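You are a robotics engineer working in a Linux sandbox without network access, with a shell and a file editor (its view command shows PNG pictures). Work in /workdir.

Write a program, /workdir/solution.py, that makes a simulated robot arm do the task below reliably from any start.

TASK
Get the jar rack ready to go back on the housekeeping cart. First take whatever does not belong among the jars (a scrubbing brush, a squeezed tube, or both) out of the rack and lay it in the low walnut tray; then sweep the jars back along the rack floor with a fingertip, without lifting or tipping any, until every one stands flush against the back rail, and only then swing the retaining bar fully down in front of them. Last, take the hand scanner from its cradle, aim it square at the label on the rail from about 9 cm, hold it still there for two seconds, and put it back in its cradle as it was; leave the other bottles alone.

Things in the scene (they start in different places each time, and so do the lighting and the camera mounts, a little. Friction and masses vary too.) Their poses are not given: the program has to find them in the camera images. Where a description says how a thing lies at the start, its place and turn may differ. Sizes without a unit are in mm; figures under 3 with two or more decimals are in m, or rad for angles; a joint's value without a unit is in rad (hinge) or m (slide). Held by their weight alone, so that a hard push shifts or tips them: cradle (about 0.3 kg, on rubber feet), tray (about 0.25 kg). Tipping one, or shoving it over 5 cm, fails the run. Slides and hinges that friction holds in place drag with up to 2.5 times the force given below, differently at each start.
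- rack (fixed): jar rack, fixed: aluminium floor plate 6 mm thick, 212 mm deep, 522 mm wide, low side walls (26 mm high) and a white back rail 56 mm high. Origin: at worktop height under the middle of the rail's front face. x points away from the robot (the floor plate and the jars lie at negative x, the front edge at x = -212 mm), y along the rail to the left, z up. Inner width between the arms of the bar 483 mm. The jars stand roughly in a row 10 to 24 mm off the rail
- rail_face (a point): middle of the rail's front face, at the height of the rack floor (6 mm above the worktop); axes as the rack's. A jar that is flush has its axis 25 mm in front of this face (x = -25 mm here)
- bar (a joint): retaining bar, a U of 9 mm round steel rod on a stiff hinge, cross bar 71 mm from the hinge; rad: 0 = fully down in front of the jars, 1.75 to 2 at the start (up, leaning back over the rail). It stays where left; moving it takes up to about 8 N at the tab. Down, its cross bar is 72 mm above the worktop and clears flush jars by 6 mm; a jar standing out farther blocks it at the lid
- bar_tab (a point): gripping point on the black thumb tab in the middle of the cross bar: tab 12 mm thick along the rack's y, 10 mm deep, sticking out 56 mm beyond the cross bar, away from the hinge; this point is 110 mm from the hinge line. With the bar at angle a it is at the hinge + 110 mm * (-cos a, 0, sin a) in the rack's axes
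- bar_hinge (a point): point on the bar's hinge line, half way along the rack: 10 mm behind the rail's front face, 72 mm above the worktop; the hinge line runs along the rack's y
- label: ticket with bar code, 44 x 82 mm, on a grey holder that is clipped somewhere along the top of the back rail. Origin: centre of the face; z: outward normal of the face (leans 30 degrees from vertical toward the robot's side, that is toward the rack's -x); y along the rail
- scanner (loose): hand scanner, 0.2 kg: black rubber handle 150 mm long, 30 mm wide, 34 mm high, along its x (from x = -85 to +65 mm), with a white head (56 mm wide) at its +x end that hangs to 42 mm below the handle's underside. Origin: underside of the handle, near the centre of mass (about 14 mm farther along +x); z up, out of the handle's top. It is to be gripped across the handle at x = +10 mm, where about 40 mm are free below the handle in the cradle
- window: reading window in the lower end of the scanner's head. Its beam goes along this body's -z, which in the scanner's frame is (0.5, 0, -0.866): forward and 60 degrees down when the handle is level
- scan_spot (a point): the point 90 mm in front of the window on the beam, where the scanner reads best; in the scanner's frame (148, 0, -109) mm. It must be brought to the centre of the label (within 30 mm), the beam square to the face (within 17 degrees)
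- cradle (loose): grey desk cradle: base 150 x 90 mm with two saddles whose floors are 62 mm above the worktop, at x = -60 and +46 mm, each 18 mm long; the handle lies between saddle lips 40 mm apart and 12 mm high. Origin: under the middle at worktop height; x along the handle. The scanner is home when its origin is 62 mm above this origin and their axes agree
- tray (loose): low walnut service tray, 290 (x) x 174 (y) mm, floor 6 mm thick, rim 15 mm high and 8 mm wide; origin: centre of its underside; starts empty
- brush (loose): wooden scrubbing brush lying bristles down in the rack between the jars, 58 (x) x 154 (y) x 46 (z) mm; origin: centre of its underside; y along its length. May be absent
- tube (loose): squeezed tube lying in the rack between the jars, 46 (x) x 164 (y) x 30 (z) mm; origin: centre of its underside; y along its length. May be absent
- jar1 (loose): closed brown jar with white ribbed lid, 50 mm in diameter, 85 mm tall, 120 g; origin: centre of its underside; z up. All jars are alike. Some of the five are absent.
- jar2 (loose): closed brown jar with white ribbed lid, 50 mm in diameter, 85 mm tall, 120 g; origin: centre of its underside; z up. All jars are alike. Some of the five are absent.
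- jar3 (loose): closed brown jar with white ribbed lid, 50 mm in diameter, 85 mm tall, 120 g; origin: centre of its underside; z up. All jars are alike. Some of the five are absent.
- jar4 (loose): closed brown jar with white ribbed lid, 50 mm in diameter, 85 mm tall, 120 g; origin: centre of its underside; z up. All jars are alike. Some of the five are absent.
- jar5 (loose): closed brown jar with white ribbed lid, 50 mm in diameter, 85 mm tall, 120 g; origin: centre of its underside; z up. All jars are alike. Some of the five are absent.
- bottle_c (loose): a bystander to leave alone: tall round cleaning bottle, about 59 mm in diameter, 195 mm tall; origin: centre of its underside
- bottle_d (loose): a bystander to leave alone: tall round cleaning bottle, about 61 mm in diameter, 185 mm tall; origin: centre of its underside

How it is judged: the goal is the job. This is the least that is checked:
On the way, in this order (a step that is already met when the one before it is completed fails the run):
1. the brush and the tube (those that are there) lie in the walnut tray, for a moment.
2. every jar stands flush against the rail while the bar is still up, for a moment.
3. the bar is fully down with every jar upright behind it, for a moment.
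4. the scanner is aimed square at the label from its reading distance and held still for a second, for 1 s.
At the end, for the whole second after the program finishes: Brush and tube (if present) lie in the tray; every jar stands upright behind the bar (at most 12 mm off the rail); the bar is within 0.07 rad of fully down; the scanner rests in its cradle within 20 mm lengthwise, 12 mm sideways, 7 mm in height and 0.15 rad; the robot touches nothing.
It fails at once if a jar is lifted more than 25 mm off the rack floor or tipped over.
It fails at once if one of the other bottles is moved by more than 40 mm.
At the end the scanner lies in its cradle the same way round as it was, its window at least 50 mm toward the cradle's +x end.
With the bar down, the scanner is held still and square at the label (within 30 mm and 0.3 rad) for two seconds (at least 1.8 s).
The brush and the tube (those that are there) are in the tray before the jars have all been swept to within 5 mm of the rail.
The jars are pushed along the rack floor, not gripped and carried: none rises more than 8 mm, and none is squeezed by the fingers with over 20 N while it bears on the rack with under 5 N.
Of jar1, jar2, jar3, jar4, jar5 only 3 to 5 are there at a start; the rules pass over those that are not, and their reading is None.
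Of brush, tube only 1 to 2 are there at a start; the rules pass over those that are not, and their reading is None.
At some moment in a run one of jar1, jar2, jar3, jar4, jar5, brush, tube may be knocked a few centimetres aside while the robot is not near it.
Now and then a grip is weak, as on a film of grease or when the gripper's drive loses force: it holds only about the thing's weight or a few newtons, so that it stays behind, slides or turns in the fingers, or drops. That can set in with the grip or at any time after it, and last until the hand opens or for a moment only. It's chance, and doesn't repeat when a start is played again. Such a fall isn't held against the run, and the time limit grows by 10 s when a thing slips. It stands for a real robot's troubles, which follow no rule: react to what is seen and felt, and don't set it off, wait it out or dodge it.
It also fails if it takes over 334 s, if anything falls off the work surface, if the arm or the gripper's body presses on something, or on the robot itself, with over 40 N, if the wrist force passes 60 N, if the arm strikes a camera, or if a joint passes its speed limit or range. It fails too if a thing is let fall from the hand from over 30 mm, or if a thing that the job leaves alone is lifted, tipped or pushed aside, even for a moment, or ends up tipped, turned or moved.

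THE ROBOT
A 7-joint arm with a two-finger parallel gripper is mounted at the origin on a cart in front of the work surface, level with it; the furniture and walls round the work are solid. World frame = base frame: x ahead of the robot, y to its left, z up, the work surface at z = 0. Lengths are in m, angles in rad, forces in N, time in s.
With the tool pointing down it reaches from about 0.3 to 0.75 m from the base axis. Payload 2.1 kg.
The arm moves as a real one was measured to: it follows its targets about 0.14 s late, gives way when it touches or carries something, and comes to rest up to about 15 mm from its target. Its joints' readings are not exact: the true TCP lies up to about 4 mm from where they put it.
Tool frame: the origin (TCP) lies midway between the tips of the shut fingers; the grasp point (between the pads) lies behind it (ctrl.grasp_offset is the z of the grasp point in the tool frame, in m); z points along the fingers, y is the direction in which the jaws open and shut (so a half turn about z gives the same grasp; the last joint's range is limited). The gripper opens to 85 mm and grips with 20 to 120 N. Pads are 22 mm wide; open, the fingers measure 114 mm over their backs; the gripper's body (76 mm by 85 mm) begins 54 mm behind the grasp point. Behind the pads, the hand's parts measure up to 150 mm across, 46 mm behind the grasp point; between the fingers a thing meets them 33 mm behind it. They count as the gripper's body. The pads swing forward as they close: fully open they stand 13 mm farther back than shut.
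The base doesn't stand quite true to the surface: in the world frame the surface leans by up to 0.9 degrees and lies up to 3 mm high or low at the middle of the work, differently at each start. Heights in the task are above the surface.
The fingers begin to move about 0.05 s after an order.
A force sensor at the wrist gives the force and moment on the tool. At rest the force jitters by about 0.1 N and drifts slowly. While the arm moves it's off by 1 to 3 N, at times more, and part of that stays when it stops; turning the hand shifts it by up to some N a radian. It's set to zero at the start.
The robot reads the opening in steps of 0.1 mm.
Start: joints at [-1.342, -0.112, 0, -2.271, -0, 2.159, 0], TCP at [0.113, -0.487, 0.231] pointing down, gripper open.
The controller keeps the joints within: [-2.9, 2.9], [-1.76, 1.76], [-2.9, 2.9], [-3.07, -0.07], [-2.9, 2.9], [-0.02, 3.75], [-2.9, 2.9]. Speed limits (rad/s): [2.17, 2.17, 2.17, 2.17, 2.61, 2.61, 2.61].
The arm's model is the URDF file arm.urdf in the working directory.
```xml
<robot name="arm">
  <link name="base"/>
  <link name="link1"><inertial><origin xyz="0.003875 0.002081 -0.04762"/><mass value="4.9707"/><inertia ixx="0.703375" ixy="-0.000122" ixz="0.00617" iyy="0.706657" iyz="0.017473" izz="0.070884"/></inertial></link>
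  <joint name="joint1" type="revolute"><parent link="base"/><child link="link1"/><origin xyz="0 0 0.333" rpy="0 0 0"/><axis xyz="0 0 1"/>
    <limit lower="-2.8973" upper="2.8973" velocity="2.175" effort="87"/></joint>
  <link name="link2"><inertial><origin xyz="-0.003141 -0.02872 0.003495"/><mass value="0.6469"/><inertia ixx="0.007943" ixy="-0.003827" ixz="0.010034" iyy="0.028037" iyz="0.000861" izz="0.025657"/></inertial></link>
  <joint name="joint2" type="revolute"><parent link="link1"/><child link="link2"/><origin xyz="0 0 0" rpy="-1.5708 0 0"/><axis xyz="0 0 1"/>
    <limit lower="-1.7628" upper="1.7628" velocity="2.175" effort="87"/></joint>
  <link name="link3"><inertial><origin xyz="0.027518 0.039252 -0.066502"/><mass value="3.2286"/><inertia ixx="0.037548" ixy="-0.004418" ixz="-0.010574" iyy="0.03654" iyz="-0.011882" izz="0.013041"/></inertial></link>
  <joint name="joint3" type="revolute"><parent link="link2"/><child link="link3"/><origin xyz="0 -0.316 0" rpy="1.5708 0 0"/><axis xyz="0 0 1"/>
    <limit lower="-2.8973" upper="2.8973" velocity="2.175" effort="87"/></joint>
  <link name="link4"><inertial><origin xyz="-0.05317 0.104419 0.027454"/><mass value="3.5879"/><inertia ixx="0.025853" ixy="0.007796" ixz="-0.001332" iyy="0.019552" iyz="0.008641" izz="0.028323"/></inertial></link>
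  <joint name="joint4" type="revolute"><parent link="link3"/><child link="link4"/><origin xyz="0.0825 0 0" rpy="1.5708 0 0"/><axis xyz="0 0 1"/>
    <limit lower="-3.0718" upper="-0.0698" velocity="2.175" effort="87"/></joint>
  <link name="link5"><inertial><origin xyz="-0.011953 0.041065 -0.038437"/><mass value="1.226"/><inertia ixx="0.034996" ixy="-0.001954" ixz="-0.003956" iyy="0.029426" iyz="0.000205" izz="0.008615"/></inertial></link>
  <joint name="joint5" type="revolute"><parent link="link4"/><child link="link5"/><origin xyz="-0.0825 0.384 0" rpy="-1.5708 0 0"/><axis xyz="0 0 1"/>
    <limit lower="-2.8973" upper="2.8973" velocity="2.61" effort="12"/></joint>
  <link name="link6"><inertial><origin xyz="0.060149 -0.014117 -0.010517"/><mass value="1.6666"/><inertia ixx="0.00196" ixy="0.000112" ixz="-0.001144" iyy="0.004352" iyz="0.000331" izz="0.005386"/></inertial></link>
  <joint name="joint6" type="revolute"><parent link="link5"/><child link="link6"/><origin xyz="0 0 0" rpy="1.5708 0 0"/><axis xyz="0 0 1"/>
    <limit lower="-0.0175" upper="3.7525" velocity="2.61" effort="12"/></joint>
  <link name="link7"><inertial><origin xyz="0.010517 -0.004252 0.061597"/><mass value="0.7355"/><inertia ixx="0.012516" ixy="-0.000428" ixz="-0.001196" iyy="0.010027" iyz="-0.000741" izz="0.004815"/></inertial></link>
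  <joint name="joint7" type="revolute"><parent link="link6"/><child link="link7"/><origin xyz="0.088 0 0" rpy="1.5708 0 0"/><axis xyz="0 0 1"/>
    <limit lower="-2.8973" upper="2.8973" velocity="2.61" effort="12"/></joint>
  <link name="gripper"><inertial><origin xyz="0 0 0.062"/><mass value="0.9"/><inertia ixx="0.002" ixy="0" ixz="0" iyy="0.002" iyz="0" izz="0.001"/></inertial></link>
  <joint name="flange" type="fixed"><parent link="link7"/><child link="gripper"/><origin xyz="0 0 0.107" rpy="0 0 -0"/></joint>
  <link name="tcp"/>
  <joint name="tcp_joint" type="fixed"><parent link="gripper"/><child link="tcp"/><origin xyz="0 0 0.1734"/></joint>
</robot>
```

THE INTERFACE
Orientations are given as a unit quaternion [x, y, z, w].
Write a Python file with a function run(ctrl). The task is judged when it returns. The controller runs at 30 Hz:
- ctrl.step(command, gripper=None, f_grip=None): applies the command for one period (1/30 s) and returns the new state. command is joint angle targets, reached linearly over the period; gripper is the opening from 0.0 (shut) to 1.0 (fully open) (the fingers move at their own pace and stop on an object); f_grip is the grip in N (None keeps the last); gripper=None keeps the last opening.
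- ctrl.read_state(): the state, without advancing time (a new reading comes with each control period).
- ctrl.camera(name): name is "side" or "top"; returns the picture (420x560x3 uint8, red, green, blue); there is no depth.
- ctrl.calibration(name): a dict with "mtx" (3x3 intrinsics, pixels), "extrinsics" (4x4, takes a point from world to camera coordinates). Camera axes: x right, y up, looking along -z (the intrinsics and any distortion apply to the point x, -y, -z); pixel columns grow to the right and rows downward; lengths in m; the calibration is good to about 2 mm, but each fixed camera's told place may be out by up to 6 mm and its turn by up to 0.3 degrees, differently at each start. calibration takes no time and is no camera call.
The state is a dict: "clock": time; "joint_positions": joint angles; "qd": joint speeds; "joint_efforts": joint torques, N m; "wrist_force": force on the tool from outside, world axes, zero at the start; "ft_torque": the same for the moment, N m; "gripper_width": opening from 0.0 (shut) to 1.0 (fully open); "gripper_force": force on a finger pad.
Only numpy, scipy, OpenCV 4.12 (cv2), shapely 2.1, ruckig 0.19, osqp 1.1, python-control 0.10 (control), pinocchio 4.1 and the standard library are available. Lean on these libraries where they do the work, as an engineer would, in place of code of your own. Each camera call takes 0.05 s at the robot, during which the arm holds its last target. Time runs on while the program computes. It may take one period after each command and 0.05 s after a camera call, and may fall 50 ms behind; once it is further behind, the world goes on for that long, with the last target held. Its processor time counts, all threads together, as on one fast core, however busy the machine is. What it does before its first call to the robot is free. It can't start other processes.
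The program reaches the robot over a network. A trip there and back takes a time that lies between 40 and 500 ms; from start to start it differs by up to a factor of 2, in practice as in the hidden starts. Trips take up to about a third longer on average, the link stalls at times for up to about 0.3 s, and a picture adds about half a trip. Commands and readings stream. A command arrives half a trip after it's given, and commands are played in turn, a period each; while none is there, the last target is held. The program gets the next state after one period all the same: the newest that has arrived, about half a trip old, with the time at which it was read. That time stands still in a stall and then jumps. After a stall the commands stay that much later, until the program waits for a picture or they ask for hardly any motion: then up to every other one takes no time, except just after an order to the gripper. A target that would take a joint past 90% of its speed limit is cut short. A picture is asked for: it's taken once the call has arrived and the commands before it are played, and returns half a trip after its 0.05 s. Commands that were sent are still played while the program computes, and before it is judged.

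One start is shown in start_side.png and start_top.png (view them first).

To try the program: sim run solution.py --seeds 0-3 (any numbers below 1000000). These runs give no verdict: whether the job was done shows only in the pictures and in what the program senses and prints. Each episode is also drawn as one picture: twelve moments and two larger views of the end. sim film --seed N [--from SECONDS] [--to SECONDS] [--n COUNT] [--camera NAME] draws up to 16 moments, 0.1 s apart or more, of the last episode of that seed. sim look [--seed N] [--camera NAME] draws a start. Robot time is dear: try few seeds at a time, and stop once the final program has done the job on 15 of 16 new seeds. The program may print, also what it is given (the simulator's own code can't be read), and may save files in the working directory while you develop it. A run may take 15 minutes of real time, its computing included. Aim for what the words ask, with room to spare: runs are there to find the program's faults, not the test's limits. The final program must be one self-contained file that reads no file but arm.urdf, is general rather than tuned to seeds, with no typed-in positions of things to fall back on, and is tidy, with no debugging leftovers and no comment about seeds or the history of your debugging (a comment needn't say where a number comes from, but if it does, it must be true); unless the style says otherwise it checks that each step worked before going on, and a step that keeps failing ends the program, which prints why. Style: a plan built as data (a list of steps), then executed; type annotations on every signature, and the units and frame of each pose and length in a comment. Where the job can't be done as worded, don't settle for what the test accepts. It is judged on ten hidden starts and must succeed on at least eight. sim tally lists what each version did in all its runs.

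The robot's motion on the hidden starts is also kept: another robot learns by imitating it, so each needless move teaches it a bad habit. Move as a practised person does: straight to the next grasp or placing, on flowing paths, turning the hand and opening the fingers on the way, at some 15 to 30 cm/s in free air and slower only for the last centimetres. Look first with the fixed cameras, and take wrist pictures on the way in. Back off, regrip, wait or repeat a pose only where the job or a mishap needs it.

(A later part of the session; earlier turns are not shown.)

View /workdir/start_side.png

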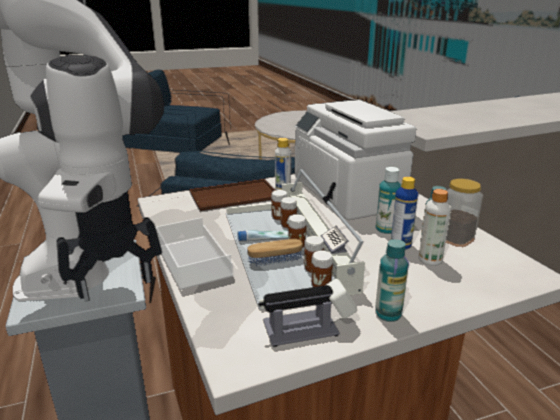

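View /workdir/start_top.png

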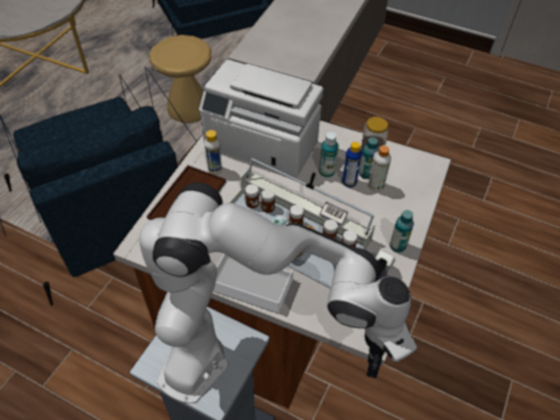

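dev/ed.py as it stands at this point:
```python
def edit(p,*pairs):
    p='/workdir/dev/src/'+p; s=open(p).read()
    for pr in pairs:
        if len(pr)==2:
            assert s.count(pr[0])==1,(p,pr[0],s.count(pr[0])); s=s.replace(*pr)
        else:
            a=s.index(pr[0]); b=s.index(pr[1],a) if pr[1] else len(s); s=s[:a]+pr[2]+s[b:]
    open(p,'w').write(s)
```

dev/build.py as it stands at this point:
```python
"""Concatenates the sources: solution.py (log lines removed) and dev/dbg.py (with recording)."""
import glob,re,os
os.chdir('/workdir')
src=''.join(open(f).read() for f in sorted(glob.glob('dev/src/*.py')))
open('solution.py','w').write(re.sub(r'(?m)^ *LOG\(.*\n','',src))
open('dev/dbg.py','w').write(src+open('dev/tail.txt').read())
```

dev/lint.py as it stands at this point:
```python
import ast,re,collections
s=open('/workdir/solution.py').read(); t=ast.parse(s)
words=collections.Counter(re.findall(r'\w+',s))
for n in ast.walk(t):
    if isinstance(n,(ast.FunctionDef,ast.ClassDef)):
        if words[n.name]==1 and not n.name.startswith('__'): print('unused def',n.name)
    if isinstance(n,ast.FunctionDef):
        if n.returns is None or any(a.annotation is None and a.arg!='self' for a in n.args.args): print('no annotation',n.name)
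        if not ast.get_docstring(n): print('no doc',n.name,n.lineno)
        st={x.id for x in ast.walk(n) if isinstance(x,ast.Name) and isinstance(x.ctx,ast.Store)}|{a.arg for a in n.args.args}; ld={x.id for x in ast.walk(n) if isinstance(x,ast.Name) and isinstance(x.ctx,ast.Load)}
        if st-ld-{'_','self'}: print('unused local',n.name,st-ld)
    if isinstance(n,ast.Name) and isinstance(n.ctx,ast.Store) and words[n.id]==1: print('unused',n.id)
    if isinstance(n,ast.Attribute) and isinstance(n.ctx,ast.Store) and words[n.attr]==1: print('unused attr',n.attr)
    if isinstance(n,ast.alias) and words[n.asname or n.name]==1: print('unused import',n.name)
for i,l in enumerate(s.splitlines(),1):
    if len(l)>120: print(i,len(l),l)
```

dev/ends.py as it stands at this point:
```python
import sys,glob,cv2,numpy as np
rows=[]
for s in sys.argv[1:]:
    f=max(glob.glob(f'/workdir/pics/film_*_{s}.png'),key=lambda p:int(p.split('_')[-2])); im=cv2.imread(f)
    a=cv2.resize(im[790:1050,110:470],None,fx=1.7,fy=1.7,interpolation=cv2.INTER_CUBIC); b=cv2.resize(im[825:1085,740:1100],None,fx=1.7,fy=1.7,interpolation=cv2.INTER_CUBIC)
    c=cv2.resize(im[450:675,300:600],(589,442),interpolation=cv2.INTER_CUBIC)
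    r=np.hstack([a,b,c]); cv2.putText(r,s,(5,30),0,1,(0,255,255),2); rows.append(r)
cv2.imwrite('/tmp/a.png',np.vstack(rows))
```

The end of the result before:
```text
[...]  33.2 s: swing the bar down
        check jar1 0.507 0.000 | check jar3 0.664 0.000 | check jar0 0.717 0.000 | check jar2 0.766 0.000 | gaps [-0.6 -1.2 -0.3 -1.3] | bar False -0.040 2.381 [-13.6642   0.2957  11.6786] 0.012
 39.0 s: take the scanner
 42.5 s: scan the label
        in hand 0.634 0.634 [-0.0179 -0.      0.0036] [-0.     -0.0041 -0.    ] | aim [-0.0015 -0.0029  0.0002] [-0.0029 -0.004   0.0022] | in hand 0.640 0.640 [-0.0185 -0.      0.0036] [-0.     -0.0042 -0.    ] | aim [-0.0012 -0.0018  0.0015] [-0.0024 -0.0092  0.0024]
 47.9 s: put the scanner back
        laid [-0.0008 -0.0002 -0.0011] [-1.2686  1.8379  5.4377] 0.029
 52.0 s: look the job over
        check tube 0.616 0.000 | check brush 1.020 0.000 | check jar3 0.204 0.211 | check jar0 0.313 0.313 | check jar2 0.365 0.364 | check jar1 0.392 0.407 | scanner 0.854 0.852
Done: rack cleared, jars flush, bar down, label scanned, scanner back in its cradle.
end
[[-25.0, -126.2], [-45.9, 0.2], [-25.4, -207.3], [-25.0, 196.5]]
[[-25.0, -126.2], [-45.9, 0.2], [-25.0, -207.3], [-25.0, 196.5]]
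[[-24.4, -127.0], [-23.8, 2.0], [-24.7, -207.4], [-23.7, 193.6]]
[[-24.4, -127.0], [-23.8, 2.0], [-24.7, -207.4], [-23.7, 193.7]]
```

```bash
cd /workdir; n=$(grep -n '^# -* skills' solution.py | cut -d: -f1); sed -n "$n,+330p" solution.py
```

```bash
cd /workdir; n=$(grep -n '^class Eyes' solution.py | cut -d: -f1); sed -n "$((n-4)),+245p" solution.py; grep -n -B3 '^# ----' solution.py | head -50
```

```text
# -------------------------------------------------------------------------------------- skills

CRUISE = 0.15  # m, world: TCP height at which the hand, and a stray in it, pass over the jars
PUSH_LEAN, PUSH_HEIGHT = 0.45, 0.012  # rad; m, of the TCP above the rack floor: too low to tip a jar
OVER_WALL = 0.039  # m, rack frame: TCP height at which the fingertip clears a side wall
FINGERTIP = (0.008, 0.0, 0.0)  # m, tool frame: where the shut fingers bear on a jar
# The tab has to turn between the pads as the bar swings, so only its end is pinched, by their tips.
TAB_PINCH, PAD_PINCH = (-0.115, 0.0, 0.0), (0.0, 0.0, -0.010)  # m, bar frame; m, tool frame
HANDLE_GRIP = (0.016, 0.0, 0.022)  # m, scanner frame: over its centre of mass, clear of the finger links
# Gaps to the rail (m): most for a flush jar, most that may be the cameras' error, least for a jar outside the bar.
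FLUSH, DOUBT, BEFORE_BAR = 0.005, 0.012, 0.03
BETWEEN_ARMS, BETWEEN_WALLS = 0.219, 0.234  # m, rack frame: greatest |y| of a jar, and of the low fingertip


class Robot:
    """The skills of the job. Each acts, feels and looks, and so keeps the scene up to date; the
    tests of what is done read that scene."""

    def __init__(self, ctrl: Any, kinematics: Kinematics) -> None:
        self.arm, self.eyes = Arm(ctrl, kinematics), Eyes(ctrl, kinematics)
        self.scene = self.eyes.scene
        self.grasp_point = np.array([0, 0, ctrl.grasp_offset])  # m, tool frame
        self.way_out: list[Waypoint] = []  # leads the hand clear; the next move begins with it
        self.strays: list[str] = []
        self.lost: set[str] = set()
        self.swept: dict[Body, float] = {}  # the gap (m) up to which each pushed jar counts as flush
        self.surveyed = self.counted = self.bar_down = self.scanned = self.inspected = False

    # Moves that the skills share

    def go(self, waypoints: Sequence[Waypoint], until: Callable[[int], bool] | None = None) -> bool:
        """Leave the last place and move on through `waypoints` without a stop; see `Arm.move`."""
        lead, self.way_out, self.inspected = self.way_out, [], False
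        return self.arm.move([*lead, *waypoints], until and (lambda leg: until(leg - len(lead))))

    def leave_upward(self, aside: Vector = (0, 0, 0)) -> None:
        """Plan to leave up to the cruising height, drifting by `aside` (m, world)."""
        here = self.arm.target
        self.way_out = [Waypoint(shifted(here, UP * max(CRUISE - here[2, 3], 0) + aside), FAST, 0.055)]

    def let_go(self, opening: float) -> None:
        """Stop pressing, open to `opening` (m) and plan to leave upward."""
        self.arm.relax()
        self.arm.set_fingers(opening)
        self.leave_upward()

    def take(self, grasp: Array, opening: float, leeway: float) -> None:
        """Come down to the tool pose `grasp` (world), the fingers at `opening` (m), and grip; or grip
        up to `leeway` (m) higher, if something is in their way."""
        arm = self.arm
        path = [Waypoint(shifted(grasp, UP * max(CRUISE - grasp[2, 3], 0.08)), FAST, 0.06, opening),
                Waypoint(shifted(grasp, UP * 0.03), NEAR), Waypoint(grasp, SLOW)]
        if self.go(path, arm.feeler(1, 8.0, UP)):
            arm.relax()
            if arm.tool[2, 3] > grasp[2, 3] + leeway:
                self.leave_upward()
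                raise StepFailed("a finger landed on something")
        arm.set_fingers(0)
        if arm.slack and not arm.empty:
            arm.set_fingers(opening)
            arm.set_fingers(0)
        if not arm.gripping:
            self.let_go(opening)
            raise StepFailed("the fingers found no hold")

    def hold(self, body: Body, centre: Vector) -> None:
        """Enter a long thing as held: the pads have squared it and centred the point `centre` (m, its frame)."""
        held = inverse(self.arm.tool) @ body.world  # tool frame
        roll, pitch, yaw = pin.rpy.matrixToRpy(held[:3, :3])
        yaw, roll = nearest_turn(0, yaw, np.pi), nearest_turn(0, roll, np.pi / 2)
        held = pose(apply(held, centre) * (1, 0, 1), yaw, pitch, roll) @ pose(-np.array(centre))
        self.scene.attach(body, self.eyes["hand"], self.eyes["hand"].world @ held, np.zeros(6))

    def set_down(self, lay: Array, height: float, blend: float) -> None:
        """Carry what is held at `height` (m, world) to over the tool pose `lay` (world), and lower it
        until it is felt to rest, or has left the fingers. `blend` (m) rounds the way down."""
        arm = self.arm
        path = [Waypoint(shifted(lay, UP * (height - lay[2, 3])), FAST, blend), Waypoint(shifted(lay, UP * 0.02), NEAR),
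                Waypoint(shifted(lay, UP * 0.005), SLOW), Waypoint(shifted(lay, UP * -0.015), GENTLE)]
        landed, blocked = arm.feeler(2, 4.0, UP), arm.feeler(0, 14.0)

        def rests(leg: int) -> bool:
            """Lets the arm give way upward near the end; true once the way down is over."""
            if leg >= 2:
                arm.yielding = UP[None]
            return (landed(leg) and arm.tool[2, 3] < lay[2, 3] + 0.006) or blocked(leg) or arm.empty

        self.go(path, rests)

    def look_for(self, name: str, rests: Sequence[Array], least: float) -> None:
        """Take the arm out of the cameras' way, over the tray, and search for a fallen thing (see
        `Eyes.find_fallen`)."""
        eyes = self.eyes
        tray = eyes["tray"].world
        self.go([Waypoint(hand_pose(tray[:3, 3] + UP * 0.2, heading(tray)))])
        eyes.capture()
        eyes.refine(*eyes.check_jars(eyes.jars))
        if not eyes.find_fallen(name, rests, least):
            raise StepFailed(f"the {name} is nowhere to be seen")
        self.lost.discard(name)

    def clearance(self, tool: Array, opening: float, jars: Iterable[Body]) -> float:
        """Room (m, at most 0.03) between the jars and the hand at `tool` (world) and `opening` (m)."""
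        room = 0.03
        for jar in jars:
            points = apply(inverse(jar.world) @ tool, hand_cloud(opening))
            gaps = np.maximum(np.hypot(points[:, 0], points[:, 1]) - JAR_RADIUS, points[:, 2] - JAR_HEIGHT)
            room = min(room, gaps.min())
        return room

    # Looking

    def survey(self) -> None:
        """Find everything with both cameras."""
        self.eyes.survey()
        self.strays = [name for name in STRAYS if self.eyes[name].parts]
        if not self.strays:
            raise StepFailed("neither brush nor tube is to be seen")
        self.surveyed = True

    def take_stock(self) -> None:
        """Look for the strays and jars again. Once the strays are in the tray, the arm is beside the
        rack and both cameras see all of it: then the jars are counted and the label is found."""
        eyes = self.eyes
        eyes.capture()
        seen = {name: eyes.check_stray(name) for name in self.strays if name not in self.lost}
        self.lost |= {name for name in seen if seen[name] is False}
        if not self.counted and all(map(self.in_tray, self.strays)):
            eyes.find_jars()
            eyes.find_label()
            self.counted = len(eyes.jars) >= 3 and bool(eyes["label"].parts)
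            others = [*eyes.jars, eyes["label"], eyes["cradle"], eyes["scanner"]]
        else:
            others = eyes.check_jars(eyes.jars)
        eyes.refine(eyes["rack"], eyes["tray"], *others, *(eyes[name] for name in seen if seen[name]))

    def inspect(self) -> None:
        """Take the hand clear and look everything over."""
        eyes = self.eyes
        if self.way_out:
            self.go([])
        if self.holding_scanner():
            eyes.capture()
            eyes.check_held_scanner(self.grasp_point)
            return
        self.take_stock()
        if self.bar_down:
            if eyes["scanner"].parent is not eyes["cradle"] or not eyes.check_scanner():
                self.lost.add("scanner")
        else:
            eyes.check_bar()
        self.inspected = True

    # Brush and tube

    def footprint(self, name: str, world: Array) -> Polygon:
        """Outline (m, tray frame) of a stray at the pose `world`."""
        return MultiPoint(apply(inverse(self.eyes["tray"].world) @ world, STRAYS[name].corners)[:, :2]).convex_hull

    @staticmethod
    def tray_outline(inset: float) -> Polygon:
        """The tray's outline (m, tray frame), drawn in by `inset` (m)."""
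        half_x, half_y = TRAY_SIZE[0] / 2 - inset, TRAY_SIZE[1] / 2 - inset
        return MultiPoint(grid((-half_x, half_x), (-half_y, half_y))).convex_hull

    def in_tray(self, name: str) -> bool:
        """The stray lies within the tray's rim, or there is no such thing here."""
        if name not in self.strays:
            return True
        return name not in self.lost and self.tray_outline(0).contains(self.footprint(name, self.eyes[name].world))

    def stray_grasp(self, name: str) -> Array:
        """Tool pose (world) across a stray, as near its best place as the jars beside it allow."""
        stray, world = STRAYS[name], self.eyes[name].world
        middle, options = stray.size[2] / 2, []
        for offset in span(0.04, 0.005):  # m, along its length
            tip = apply(world, (stray.grip_x + offset, 0, middle)) + UP * (stray.tip_height - middle)
            grasp = hand_pose(tip, nearest_turn(heading(world), np.arctan2(tip[1], tip[0]) / 2, np.pi))
            room = self.clearance(grasp, stray.opening, self.eyes.jars)
            options.append((min(room, 0.009) - 0.1 * abs(offset), grasp))
        return max(options, key=lambda option: option[0])[1]

    def tray_slot(self, name: str) -> Array:
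        """Pose (world) in which to lay the held stray: lengthwise in the tray, with room all round."""
        stray, tray = STRAYS[name], self.eyes["tray"].world
        others = [other for other in self.strays if other != name]
        if all(map(self.in_tray, others)):
            places = grid(span(0.04, 0.02), span(0.035, 0.005))  # m, tray frame
            taken = [self.footprint(other, self.eyes[other].world) for other in others]
        else:
            toward_rack = np.sign(apply(inverse(tray), self.eyes["rack"].world[:3, 3])[1])
            places, taken = np.array([(0, toward_rack * (0.064 - stray.size[1] / 2))]), []
        roll, _, yaw = pin.rpy.matrixToRpy(pose(roll=np.pi)[:3, :3] @ self.eyes[name].local[:3, :3])
        slots = [tray @ pose((*place, TRAY_FLOOR), yaw) @ stray.resting(roll) for place in places]
        rim = self.tray_outline(TRAY_RIM).exterior

        def merit(slot: Array) -> float:
            """Least room (m) round a slot (world), less a little for being off the tray's middle."""
            outline = self.footprint(name, slot)
            room = [outline.distance(other) - 0.008 - 20 * outline.intersection(other).area for other in taken]
            return min(*room, rim.distance(outline), 0.04) - 0.08 * np.linalg.norm(outline.centroid.coords[0])

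        return max(slots, key=merit)

    def stow(self, name: str) -> None:
        """Take the brush or the tube and lay it in the tray."""
        arm, eyes, stray, body = self.arm, self.eyes, STRAYS[name], self.eyes[name]
        if name in self.lost:
            rolls = np.pi / 4 * np.arange(5 if name == "brush" else 1)  # the tube lies flat
            self.look_for(name, [stray.resting(roll) for roll in rolls], 0.8 * stray.least_score)
            if self.in_tray(name):
                return
        try:
            self.take(self.stray_grasp(name), stray.opening, stray.size[2] / 3)
        except StepFailed:
            if body.parent is eyes.worktop:  # it has slipped before, and may not lie as believed
                self.lost.add(name)
            raise
        origin, release = body.world, min(arm.width + 0.016, FULL_OPENING)
        self.hold(body, (0, 0, stray.size[2] / 2))
        slot = self.tray_slot(name)
        lay = slot @ inverse(body.local)  # tool pose, world
        self.scene.attach(body, eyes.worktop, origin, eyes.STANDING)
        # Drawn back as it rises, it passes in front of the jars rather than over them.
        self.leave_upward(eyes["rack"].world[:3, 0] * (0 if self.counted else -0.045))
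        self.set_down(lay, CRUISE, 0.1)
        if arm.empty:
            self.let_go(stray.opening)
            raise StepFailed(f"the {name} slipped from the fingers")
        if np.linalg.norm(arm.tool[:2, 3] - lay[:2, 3]) > 0.03:
            arm.relax()
            self.leave_upward(UP * 0.05)
            self.set_down(lay, CRUISE + 0.05, 0.1)
        self.let_go(release)
        self.scene.attach(body, eyes["tray"], slot, eyes.STANDING)
        self.take_stock()

    # Jars

    @staticmethod
    def gap(jar: Body) -> float:
        """Distance (m) between a jar and the rail."""
        return -jar.local[0, 3] - JAR_RADIUS

    @staticmethod
    def cornered(jar: Body) -> bool:
        """The jar stands so near a side wall that the bar's arm would come down on it."""
        return bool(abs(jar.local[1, 3]) > BETWEEN_ARMS)

    def loose_jars(self) -> list[Body]:
        """The jars that have not been felt against the rail, or have left their place since."""
        if self.bar_down:
            return [jar for jar in self.eyes.jars if self.gap(jar) > BEFORE_BAR]
        return [jar for jar in self.eyes.jars if self.gap(jar) > self.swept.get(jar, -np.inf) or self.cornered(jar)]

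    def pushing(self, tip: Vector, direction: Array) -> Array:
        """Tool pose (world) with the fingertip at `tip` (m), facing `direction` (both x, y in the rack frame)."""
        rack = self.eyes["rack"].world
        yaw = heading(rack) + np.arctan2(direction[1], direction[0])
        place = apply(rack, (*tip, RACK_FLOOR + PUSH_HEIGHT))
        room = ramp(np.hypot(*place[:2]), 0.28, 0.5)  # near the base, the arm cannot fold enough to lean fully
        tool = hand_pose(place, yaw, PUSH_LEAN * room)
        return shifted(tool, -(tool[:3, :3] @ FINGERTIP) * (1, 1, 0))

    def push_line(self, jar: Body) -> tuple[Array, Array, Array]:
        """Where the fingertip meets a jar, where it is when the jar meets the rail (m, rack frame),
        and the direction between: straight back, unless another jar or the bar's arm is in the way."""
        start = jar.local[:2, 3]
        ahead = np.array([other.local[1, 3] for other in self.eyes.jars if other.local[0, 3] > start[0]] + [np.inf])
        lanes = start[1] + span(0.06, 0.002)  # m, rack frame: y at which it could meet the rail
        free = lanes[(np.abs(lanes[:, None] - ahead).min(1) > 2 * JAR_RADIUS) & (np.abs(lanes) < 0.214)]
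        aside = free[np.abs(free - start[1]).argmin()] - start[1] if len(free) else 0.0
        steepest = np.clip((BETWEEN_WALLS - abs(start[1])) / (2 * JAR_RADIUS), 0, 0.6)  # rad
        angle = np.clip(np.arctan2(aside, max(self.gap(jar), 0.01)), -steepest, steepest)
        direction = np.array([np.cos(angle), np.sin(angle)])
        meet = start - JAR_RADIUS * direction
        return meet, meet + direction * max(self.gap(jar), 0) / direction[0], direction

    def next_jar(self) -> Body:
        """The first jar in the shortest order in which the hand brushes none that is still to be pushed."""
        here = apply(inverse(self.eyes["rack"].world), self.arm.target[:3, 3])[1]
        jars, crowding = self.loose_jars(), Counter()
        for jar, other in permutations(jars, 2):
            if abs(jar.local[1, 3] - other.local[1, 3]) < 0.11:
                meet, home, direction = self.push_line(jar)
                room = min(self.clearance(self.pushing(tip, direction), 0.0, [other]) for tip in (meet, home))
                crowding[jar, other] = max(0.005 - room, 0)

        def cost(order: Sequence[Body]) -> float:
            """Travel (m) along the rack, plus a heavy charge for brushing a jar."""
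            travel = np.abs(np.diff([here, *(jar.local[1, 3] for jar in order), 0])).sum()
            return travel + 100 * sum(crowding[pair] for pair in combinations(order, 2))

        return min(permutations(jars), key=cost)[0]

    def push(self, jar: Body) -> None:
        """Push one jar back with the fingertip until the rail is felt."""
        arm, rack = self.arm, self.eyes["rack"].world
        meet, home, direction = self.push_line(jar)
        behind = meet - 0.022 * direction  # m, rack frame
        tip = apply(inverse(rack) @ arm.target, FINGERTIP)  # m, rack frame
        if self.way_out or tip[2] > 0.05:
            above = shifted(self.pushing(behind - (0.03, 0), direction), UP * (CRUISE - 0.035))
            path = [Waypoint(above, FAST, 0.06, 0.0), Waypoint(self.pushing(behind, direction), NEAR, 0.015)]
        else:
            low, high = sorted((tip[1], behind[1]))
            lane = min([behind[0], *(other.local[0, 3] - JAR_RADIUS - 0.02 for other in self.eyes.jars
                                     if low - 0.045 < other.local[1, 3] < high + 0.045)])
            path = [Waypoint(self.pushing((lane, y), direction), FAST, 0.022) for y in (tip[1], behind[1])]
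        path += [Waypoint(self.pushing(meet - 0.005 * direction, direction), NEAR),
                 Waypoint(self.pushing(home - 0.004 * direction, direction), SLOW),
                 Waypoint(self.pushing(home + 0.03 * direction, direction), GENTLE)]
        forward = rack[:3, :2] @ direction
        bumped, stopped = arm.feeler(1, 10.0), arm.feeler(len(path) - 2, 4.5, -forward)

        def felt(leg: int) -> bool:
            """Lets the arm give way along the push; true once the jar or the hand is stopped."""
            if leg >= len(path) - 2:
                arm.yielding = forward[None]
            return stopped(leg) or bumped(leg)

        met = self.go(path, felt)
        beyond = (apply(inverse(rack) @ arm.tool, FINGERTIP)[:2] - home) @ direction  # m, past the rail's place
        arm.relax()
        if not met or abs(beyond) > DOUBT:
            self.leave_jars()
            raise StepFailed("the rail was not felt behind the jar where it should be")
        jar.local = pose((-JAR_RADIUS, home[1] + JAR_RADIUS * direction[1], RACK_FLOOR))
        # The touch counts for more than the pictures, and a second touch for more still.
        self.swept[jar] = max(-beyond, 0) + (DOUBT if jar in self.swept else FLUSH)
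```

```text
        if keep:
            self.covariance = (gain + gain.T) / 2


class Eyes:
    """Finds the things of this job in the pictures and keeps track of them in a `Scene`."""
    STANDING = (0.02, 0.02, 0, 0, 0, 0.3)  # spread (m, rad) of a thing on a known surface
    TUMBLED = (0.01, 0.01, 0.01, 0.05, 0.2, 0.2)  # of a thing that may lie on something
    JAR_SPREAD = (0.01, 0.01, 0, 0, 0, 0)  # of a jar on the rack floor
    BAR_SPREAD = (0, 0, 0, 0, 0.1, 0)  # of the bar on its hinge
    JAR_SCORE = 0.35  # for a jar to count as seen
    REACH = grid(np.arange(0.25, 0.8, 0.01), np.arange(-0.55, 0.55, 0.01), [0])  # m, worktop frame
    JAR_PLACES = grid(np.arange(-0.185, -0.02, 0.005), span(0.235, 0.005), [RACK_FLOOR])  # m, rack frame

    def __init__(self, ctrl: Any, kinematics: Kinematics) -> None:
        self.ctrl, self.kinematics, self.scene = ctrl, kinematics, Scene()
        self.intrinsics: dict[str, Array] = {}
        self.white: dict[str, Array] = {}
        self.views: list[View] = []
        self.jars: list[Body] = []
        for name in CAMERAS:
            told = ctrl.calibration(name)
            self.intrinsics[name] = np.asarray(told["mtx"])
            mount = inverse(np.diag([1.0, -1, -1, 1]) @ told["extrinsics"])
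            self.scene.put(name, None, mount, [0.003] * 3 + [0.0025] * 3)
        # The worktop's frame is the world's but for a small lean and rise.
        pivot = np.array([0.5, 0, 0])  # m, world: the middle of the arm's reach
        lean = self.scene.put("lean", None, pose(pivot), (0, 0, 0.002, 0.008, 0.008, 0))
        self.worktop = self.scene.put("worktop", lean, pose(-pivot), np.zeros(6))

    def __getitem__(self, name: str) -> Body:
        return self.scene.bodies[name]

    def capture(self, cameras: Sequence[str] = CAMERAS) -> None:
        """Take new pictures, and enter the hand where the joints say it is."""
        pictures = {name: self.ctrl.camera(name) for name in cameras}
        state = self.ctrl.read_state()
        q = np.asarray(state["joint_positions"])
        self.scene.put("hand", None, self.kinematics.tool(q), [0.0012] * 3 + [0.003] * 3,
                       hand_parts(min(state["gripper_width"], 1.0) * FULL_OPENING))
        links = self.kinematics.links(q)
        arm = [apply(links[number - 1], capsule(a, b, radius)) for number, a, b, radius in ARM_HULL]
        self.views = []
        for name, picture in pictures.items():
            view = View(self[name], self.intrinsics[name], {}, arm)
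            if name not in self.white:
                colours = sample(picture, view.project(self.REACH[None])[0])[0].astype(np.float32)
                rank = np.argsort(colours.sum(1))
                self.white[name] = colours[rank[int(0.75 * len(rank)):int(0.95 * len(rank))]].mean(0)
            view.looks = looks_of(picture, self.white[name])
            self.views.append(view)

    def refine(self, *bodies: Body) -> None:
        """Fit the hand and the given bodies to the latest pictures."""
        self.scene.fit(self.views, [self["hand"], *bodies])

    def polish(self, body: Body, views: Sequence[View], yaws: Vector = (-0.06, 0, 0.06)) -> float:
        """Search finely round a body's present place; returns the score."""
        place = body.local[:3, 3].copy()
        turns = [pose(yaw=yaw) @ shifted(body.local, -place) for yaw in yaws]
        return self.scene.search(views, body, place + grid(span(0.008, 0.002), span(0.008, 0.002), [0]), turns)

    def locate(self, name: str, parent: Body, places: Array, turns: Sequence[Array], least: float,
               views: Sequence[View] = (), parts: Sequence[Part] = ()) -> bool:
        """Search for a standing thing among places (m) and turns in `parent`'s frame; False, and the
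        thing is left out of the scene, if nothing scores `least`."""
        body = self.scene.put(name, parent, pose(), self.STANDING, parts or SHAPES[name])
        self.scene.search(views or self.views, body, places, turns)
        score = self.polish(body, views or self.views)
        if score < least:
            body.parts = ()
        return bool(body.parts)

    def find_rack(self) -> None:
        """Find the rack by the tab of its raised bar and by its long edges."""
        scene, views = self.scene, self.views
        tab = scene.put("bar", self.worktop, pose(), np.zeros(6), SHAPES["bar"])
        rack = scene.put("rack", self.worktop, pose(), self.STANDING, SHAPES["rack"])
        places = grid(np.arange(0.45, 0.85, 0.004), np.arange(-0.25, 0.25, 0.005), [0])  # m, worktop frame
        tab_scores, best = scene.scores(views, tab, places, [pose(HINGE, pitch=1.87)])[0], (0.0, pose())
        for _ in range(3):
            place = places[tab_scores.argmax()]
            edges = scene.search(views, rack, place + grid(span(0.018, 0.002), [0], [0]), yawed(span(0.3, 0.015)))
            best = max(best, (tab_scores.max() * edges, rack.local), key=lambda entry: entry[0])
            tab_scores[np.linalg.norm(places - place, axis=1) < 0.03] = 0
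            if tab_scores.max() < 1.25 * best[0]:
                break
        if best[0] < 0.1:
            raise StepFailed("the rack is not to be seen")
        # Shadows can shift the rail's bright top by some mm, so only the floor's front edge is fitted finely.
        scene.put("rack", self.worktop, best[1], (0.005, 0.02, 0, 0, 0, 0.02), SHAPES["rack"][1:])
        bar = scene.put("bar", rack, pose(), self.BAR_SPREAD, SHAPES["bar"])
        scene.search(views, bar, np.array([HINGE]), [pose(pitch=angle) for angle in np.arange(1.7, 2.06, 0.04)])

    def check_bar(self) -> None:
        """Find the bar's angle again, if a camera shows the tab plainly."""
        bar, turns = self["bar"], [pose(HINGE, pitch=angle) for angle in np.arange(0.02, 2.06, 0.04)]
        scores = np.max([self.scene.scores([view], bar, np.zeros((1, 3)), turns)[:, 0] for view in self.views], axis=0)
        if scores.max() > 0.3:
            bar.local = turns[scores.argmax()]
            self.scene.loosen(bar, self.BAR_SPREAD)
            self.refine(bar)

    def find_label(self) -> None:
        """Find the label along the rail."""
        label = self.scene.put("label", self["rack"], pose(), (0.001, 0.01, 0.001, 0, 0, 0), SHAPES["label"])
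        places = LABEL_SEAT + grid(span(0.002, 0.002), span(0.2, 0.002), [0])  # m, rack frame
        score = self.scene.search(self.views, label, places, [pose(pitch=-np.pi / 6)], 1.3)
        if score < 0.3:
            label.parts = ()

    def find_jars(self) -> None:
        """Count and find the jars on the rack floor, the plainest first."""
        for jar in self.jars:
            jar.parts = ()
        self.jars, scores = [], None
        for _ in range(8):
            jar = self.scene.put(f"jar{len(self.jars)}", self["rack"], pose(), self.JAR_SPREAD, SHAPES["jar"])
            if scores is None:
                scores = self.scene.scores(self.views, jar, self.JAR_PLACES, [pose()])[0]
            jar.local = pose(self.JAR_PLACES[scores.argmax()])
            score = self.polish(jar, self.views, [0])
            seen = score >= self.JAR_SCORE
            scores[np.linalg.norm(self.JAR_PLACES - jar.local[:3, 3], axis=1) < (0.045 if seen else 0.015)] = 0
            if seen:
                self.jars.append(jar)
            else:
                jar.parts = ()
            if len(self.jars) == 5 or scores.max() < 0.6 * self.JAR_SCORE:
                break

    def find_cradle(self, views: Sequence[View]) -> None:
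        """Find the cradle by the scanner in it."""
        places = self.REACH + (0, 0, SADDLE_HEIGHT)  # m, worktop frame
        if not self.locate("scanner", self.worktop, places, yawed(span(0.45, 0.15)), 0.25, views):
            raise StepFailed("the scanner is not to be seen")
        under = shifted(self["scanner"].local, (0, 0, -SADDLE_HEIGHT))
        cradle = self.scene.put("cradle", self.worktop, under, self.STANDING, SHAPES["cradle"])
        self.scene.put("scanner", cradle, pose((0, 0, SADDLE_HEIGHT)), (0.002, 0.001, 0, 0, 0, 0.01), SHAPES["scanner"])

    def survey(self) -> None:
        """The first look: find everything. The arm at rest hides the cradle from the top camera."""
        self.capture()
        self.scene.fit(self.views, [self["hand"]], (6, 4, 2), keep=False)
        self.find_rack()
        floor = grid(np.arange(-0.18, -0.07, 0.007), span(0.21, 0.007), [RACK_FLOOR])  # m, rack frame
        self.locate("brush", self["rack"], floor, yawed(span(0.45, 0.15)), STRAYS["brush"].least_score)
        self.find_jars()
        either_way = yawed(grid(span(0.3, 0.15), (0, np.pi)).sum(1))
        self.locate("tube", self["rack"], floor, either_way, STRAYS["tube"].least_score)
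        if not self.locate("tray", self.worktop, self.REACH, yawed(span(0.3, 0.1)), 0.2):
            raise StepFailed("the tray is not to be seen")
        self.find_cradle(self.views[:1])
        self.scene.fit(self.views, list(self.scene.bodies.values()), (4, 3, 2, 1.5))

    def check(self, body: Body, places: Array, yaws: Vector, least: float) -> bool | None:
        """Compare a loose thing's believed place with other places (m, its parent's frame) and
        turns (rad from its own), and move it there if it plainly shows better.

        True: it is seen. None: it is hidden, and left as believed. False: it is gone.
        """
        believed = body.local
        here, best = self.polish(body, self.views, [0]), body.local
        there = 0.0
        if here < least + 0.1:
            turns = [pose(yaw=yaw) @ shifted(believed, -believed[:3, 3]) for yaw in yaws]
            self.scene.search(self.views, body, places, turns)
            there = self.polish(body, self.views, (-0.06, 0, 0.06) if len(yaws) > 1 else [0])
        if there > max(0.85 * least, here + 0.1):
            return True
        body.local = best if here > least else believed
        return True if here > least else None if here > 0.1 else False

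    def check_jars(self, jars: Iterable[Body]) -> list[Body]:
        """Find these jars again, in case one was knocked; returns those that are seen."""
        def presence(jar: Body) -> float:
            """How well it shows at its believed place. The one most plainly gone is looked for first."""
            return self.scene.scores(self.views, jar, jar.local[None, :3, 3], [pose()]).max()

        seen = []
        for jar in sorted(jars, key=presence):
            free = np.linalg.norm(self.JAR_PLACES - jar.local[:3, 3], axis=1) < 0.09
            for other in self.jars:
                if other is not jar:
                    free &= np.linalg.norm(self.JAR_PLACES - other.local[:3, 3], axis=1) > 1.8 * JAR_RADIUS
            if self.check(jar, self.JAR_PLACES[free], [0], self.JAR_SCORE):
                self.scene.loosen(jar, self.JAR_SPREAD)
                seen.append(jar)
        return seen

    def check_stray(self, name: str) -> bool | None:
        """Find the brush or the tube again near its believed place (see `check`)."""
        body = self[name]
        believed = body.local[:3, 3].copy()  # m, its parent's frame
        near = believed + grid(span(0.07, 0.007), span(0.07, 0.007), [0])
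        seen = self.check(body, near, span(0.6, 0.15), STRAYS[name].least_score)
        if np.abs(body.local[:3, 3] - believed).max() > 0.05:  # at the edge of the search: it may lie farther still
            return self.check_stray(name)
        if seen:
            self.scene.loosen(body, self.STANDING)
        return seen

    def check_scanner(self) -> bool:
        """Find the scanner in or on its cradle; False if it is not there."""
        scanner = self.scene.put("scanner", self["cradle"], pose(), self.TUMBLED, SHAPES["scanner"])
        places = grid(span(0.04, 0.004), span(0.012, 0.004), (SADDLE_HEIGHT, SADDLE_HEIGHT + 0.012))  # m, cradle frame
        home = self.scene.scores(self.views, scanner, np.array([(0, 0, SADDLE_HEIGHT)]), [pose()]).max()
        best = self.scene.search(self.views, scanner, places, [pose(yaw=yaw, pitch=pitch) for yaw in span(0.2, 0.1)
                                                               for pitch in span(0.2, 0.1)])
        if home > best - 0.1:
            scanner.local = pose((0, 0, SADDLE_HEIGHT))
            self.scene.loosen(scanner, (0.005, 0.002, 0.001, 0.01, 0.02, 0.02))
        if best < 0.33:
            scanner.parts = ()
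            return False
        self.refine(scanner, self["cradle"])
        return True

    def check_held_scanner(self, pivot: Array) -> None:
        """Measure how the scanner sits in the hand, in case it has slid, or turned about `pivot`
        (m, tool frame); and where the empty cradle stands."""
        scanner, cradle = self["scanner"], self["cradle"]
        believed = scanner.local
        turns = [pose(pivot, pitch=pitch) @ pose(-pivot) @ believed for pitch in span(1.0, 0.08)]
        here = self.scene.scores(self.views, scanner, np.zeros((1, 3)), [believed]).max()
        there = self.scene.search(self.views, scanner, grid(span(0.02, 0.004), [0], span(0.024, 0.004)), turns)
        if there < here + 0.1:
            scanner.local = believed
        self.scene.loosen(scanner, (0.003, 0, 0.003, 0, 0.05, 0))
        self.scene.loosen(cradle, (0.003, 0.003, 0, 0, 0, 0.02))
        self.refine(scanner, cradle)

    def find_fallen(self, name: str, rests: Sequence[Array], least: float) -> bool:
        """Search all the worktop for a thing lying in one of the `rests` (poses on a level surface)."""
        turns = [turn @ rest for rest in rests for turn in yawed(np.arange(0, 2 * np.pi, 0.2))]
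        # The arm's hulls are generous, and nothing on the arm has a stray's colours.
        views = [replace(view, arm=()) for view in self.views] if name in STRAYS else self.views
        if not self.locate(name, self.worktop, self.REACH + UP * RACK_FLOOR, turns, least, views, FALLEN_SHAPES[name]):
            return False
        self.scene.loosen(self[name], self.TUMBLED)
        self.scene.fit(views, [self[name]], (4, 3, 2, 1.5))
        return True


# ----------------------------------------------------------------------------------------- arm

44-    """A step did not work; the message says why."""
45-
46-
47:# ------------------------------------------------------------------------------------ geometry
--
144-        return q
145-
146-
147:# -------------------------------------------------------------------------------- shape models
--
290-          "brush": Stray((0.154, 0.058, 0.046), 0.0, 0.013, 0.082, 0.35)}
291-
292-
293:# -------------------------------------------------------------------------------------- vision
--
796-        return True
797-
798-
799:# ----------------------------------------------------------------------------------------- arm
--
1039-        self.wait(2 * DT)
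1040-
1041-
1042:# -------------------------------------------------------------------------------------- skills
--
1585-            raise StepFailed("the scanner slipped from the fingers")
1586-
1587-
1588:# ---------------------------------------------------------------------------------------- plan
```

```bash
cd /workdir/dev; python - <<'E'
from ed import edit
edit('f_skills.py',
("        if arm.slack and not arm.empty:\n","        if arm.slack and not arm.empty:  # the pads are on it but hardly press: grip anew\n"),
("lay[:2, 3]) > 0.03:\n            arm.relax()","lay[:2, 3]) > 0.03:  # stopped by something on the way: go over it\n            arm.relax()"),
("        if self.way_out or tip[2] > 0.05:\n","        if self.way_out or tip[2] > 0.05:  # come from above, or else along the floor in front of the jars\n"))
E
cd ..; python dev/build.py; python dev/lint.py | grep -v 'no doc'; md5sum solution.py; sim run solution.py --seeds 400-403 | sed 's/(forces.*limit)//' | grep -v ' s: \(find\|look the\|put the\)\|drawn'; python dev/ends.py 400 401 402 403
```

View /tmp/a.png

```text
unused def run
unused import annotations
60b08d196b22b2b37c9a0c549619fed7  solution.py
seed 400: ran (41.98 s, 2.02 s of it while the program computed)
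  peaks : {'wrist_N': 19.93, 'joint_speed': 0.45}
  printed:
      0.0 s: lay the tube in the tray
      9.4 s: sweep the jars to the rail
     22.7 s: swing the bar down
     28.4 s: take the scanner
     31.8 s: scan the label
    Done: rack cleared, jars flush, bar down, label scanned, scanner back in its cradle.
seed 401: ran (47.73 s, 2.25 s of it while the program computed)
  peaks : {'wrist_N': 20.55, 'joint_speed': 0.44}
  printed:
      0.0 s: lay the brush in the tray
      7.3 s: failed: the brush slipped from the fingers
      7.6 s: lay the brush in the tray
     14.0 s: sweep the jars to the rail
     27.4 s: swing the bar down
     33.5 s: take the scanner
     36.6 s: scan the label
    Done: rack cleared, jars flush, bar down, label scanned, scanner back in its cradle.
seed 402: ran (39.83 s, 1.82 s of it while the program computed)
  peaks : {'wrist_N': 19.88, 'joint_speed': 0.48}
  printed:
      0.0 s: lay the brush in the tray
      8.8 s: sweep the jars to the rail
     21.0 s: swing the bar down
     26.8 s: take the scanner
     30.1 s: scan the label
    Done: rack cleared, jars flush, bar down, label scanned, scanner back in its cradle.
seed 403: ran (48.54 s, 2.01 s of it while the program computed)
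  peaks : {'wrist_N': 21.7, 'joint_speed': 0.44}
  printed:
      0.0 s: lay the tube in the tray
      9.6 s: lay the brush in the tray
     16.9 s: sweep the jars to the rail
     28.8 s: swing the bar down
     35.0 s: take the scanner
     38.1 s: scan the label
    Done: rack cleared, jars flush, bar down, label scanned, scanner back in its cradle.
4 run
```

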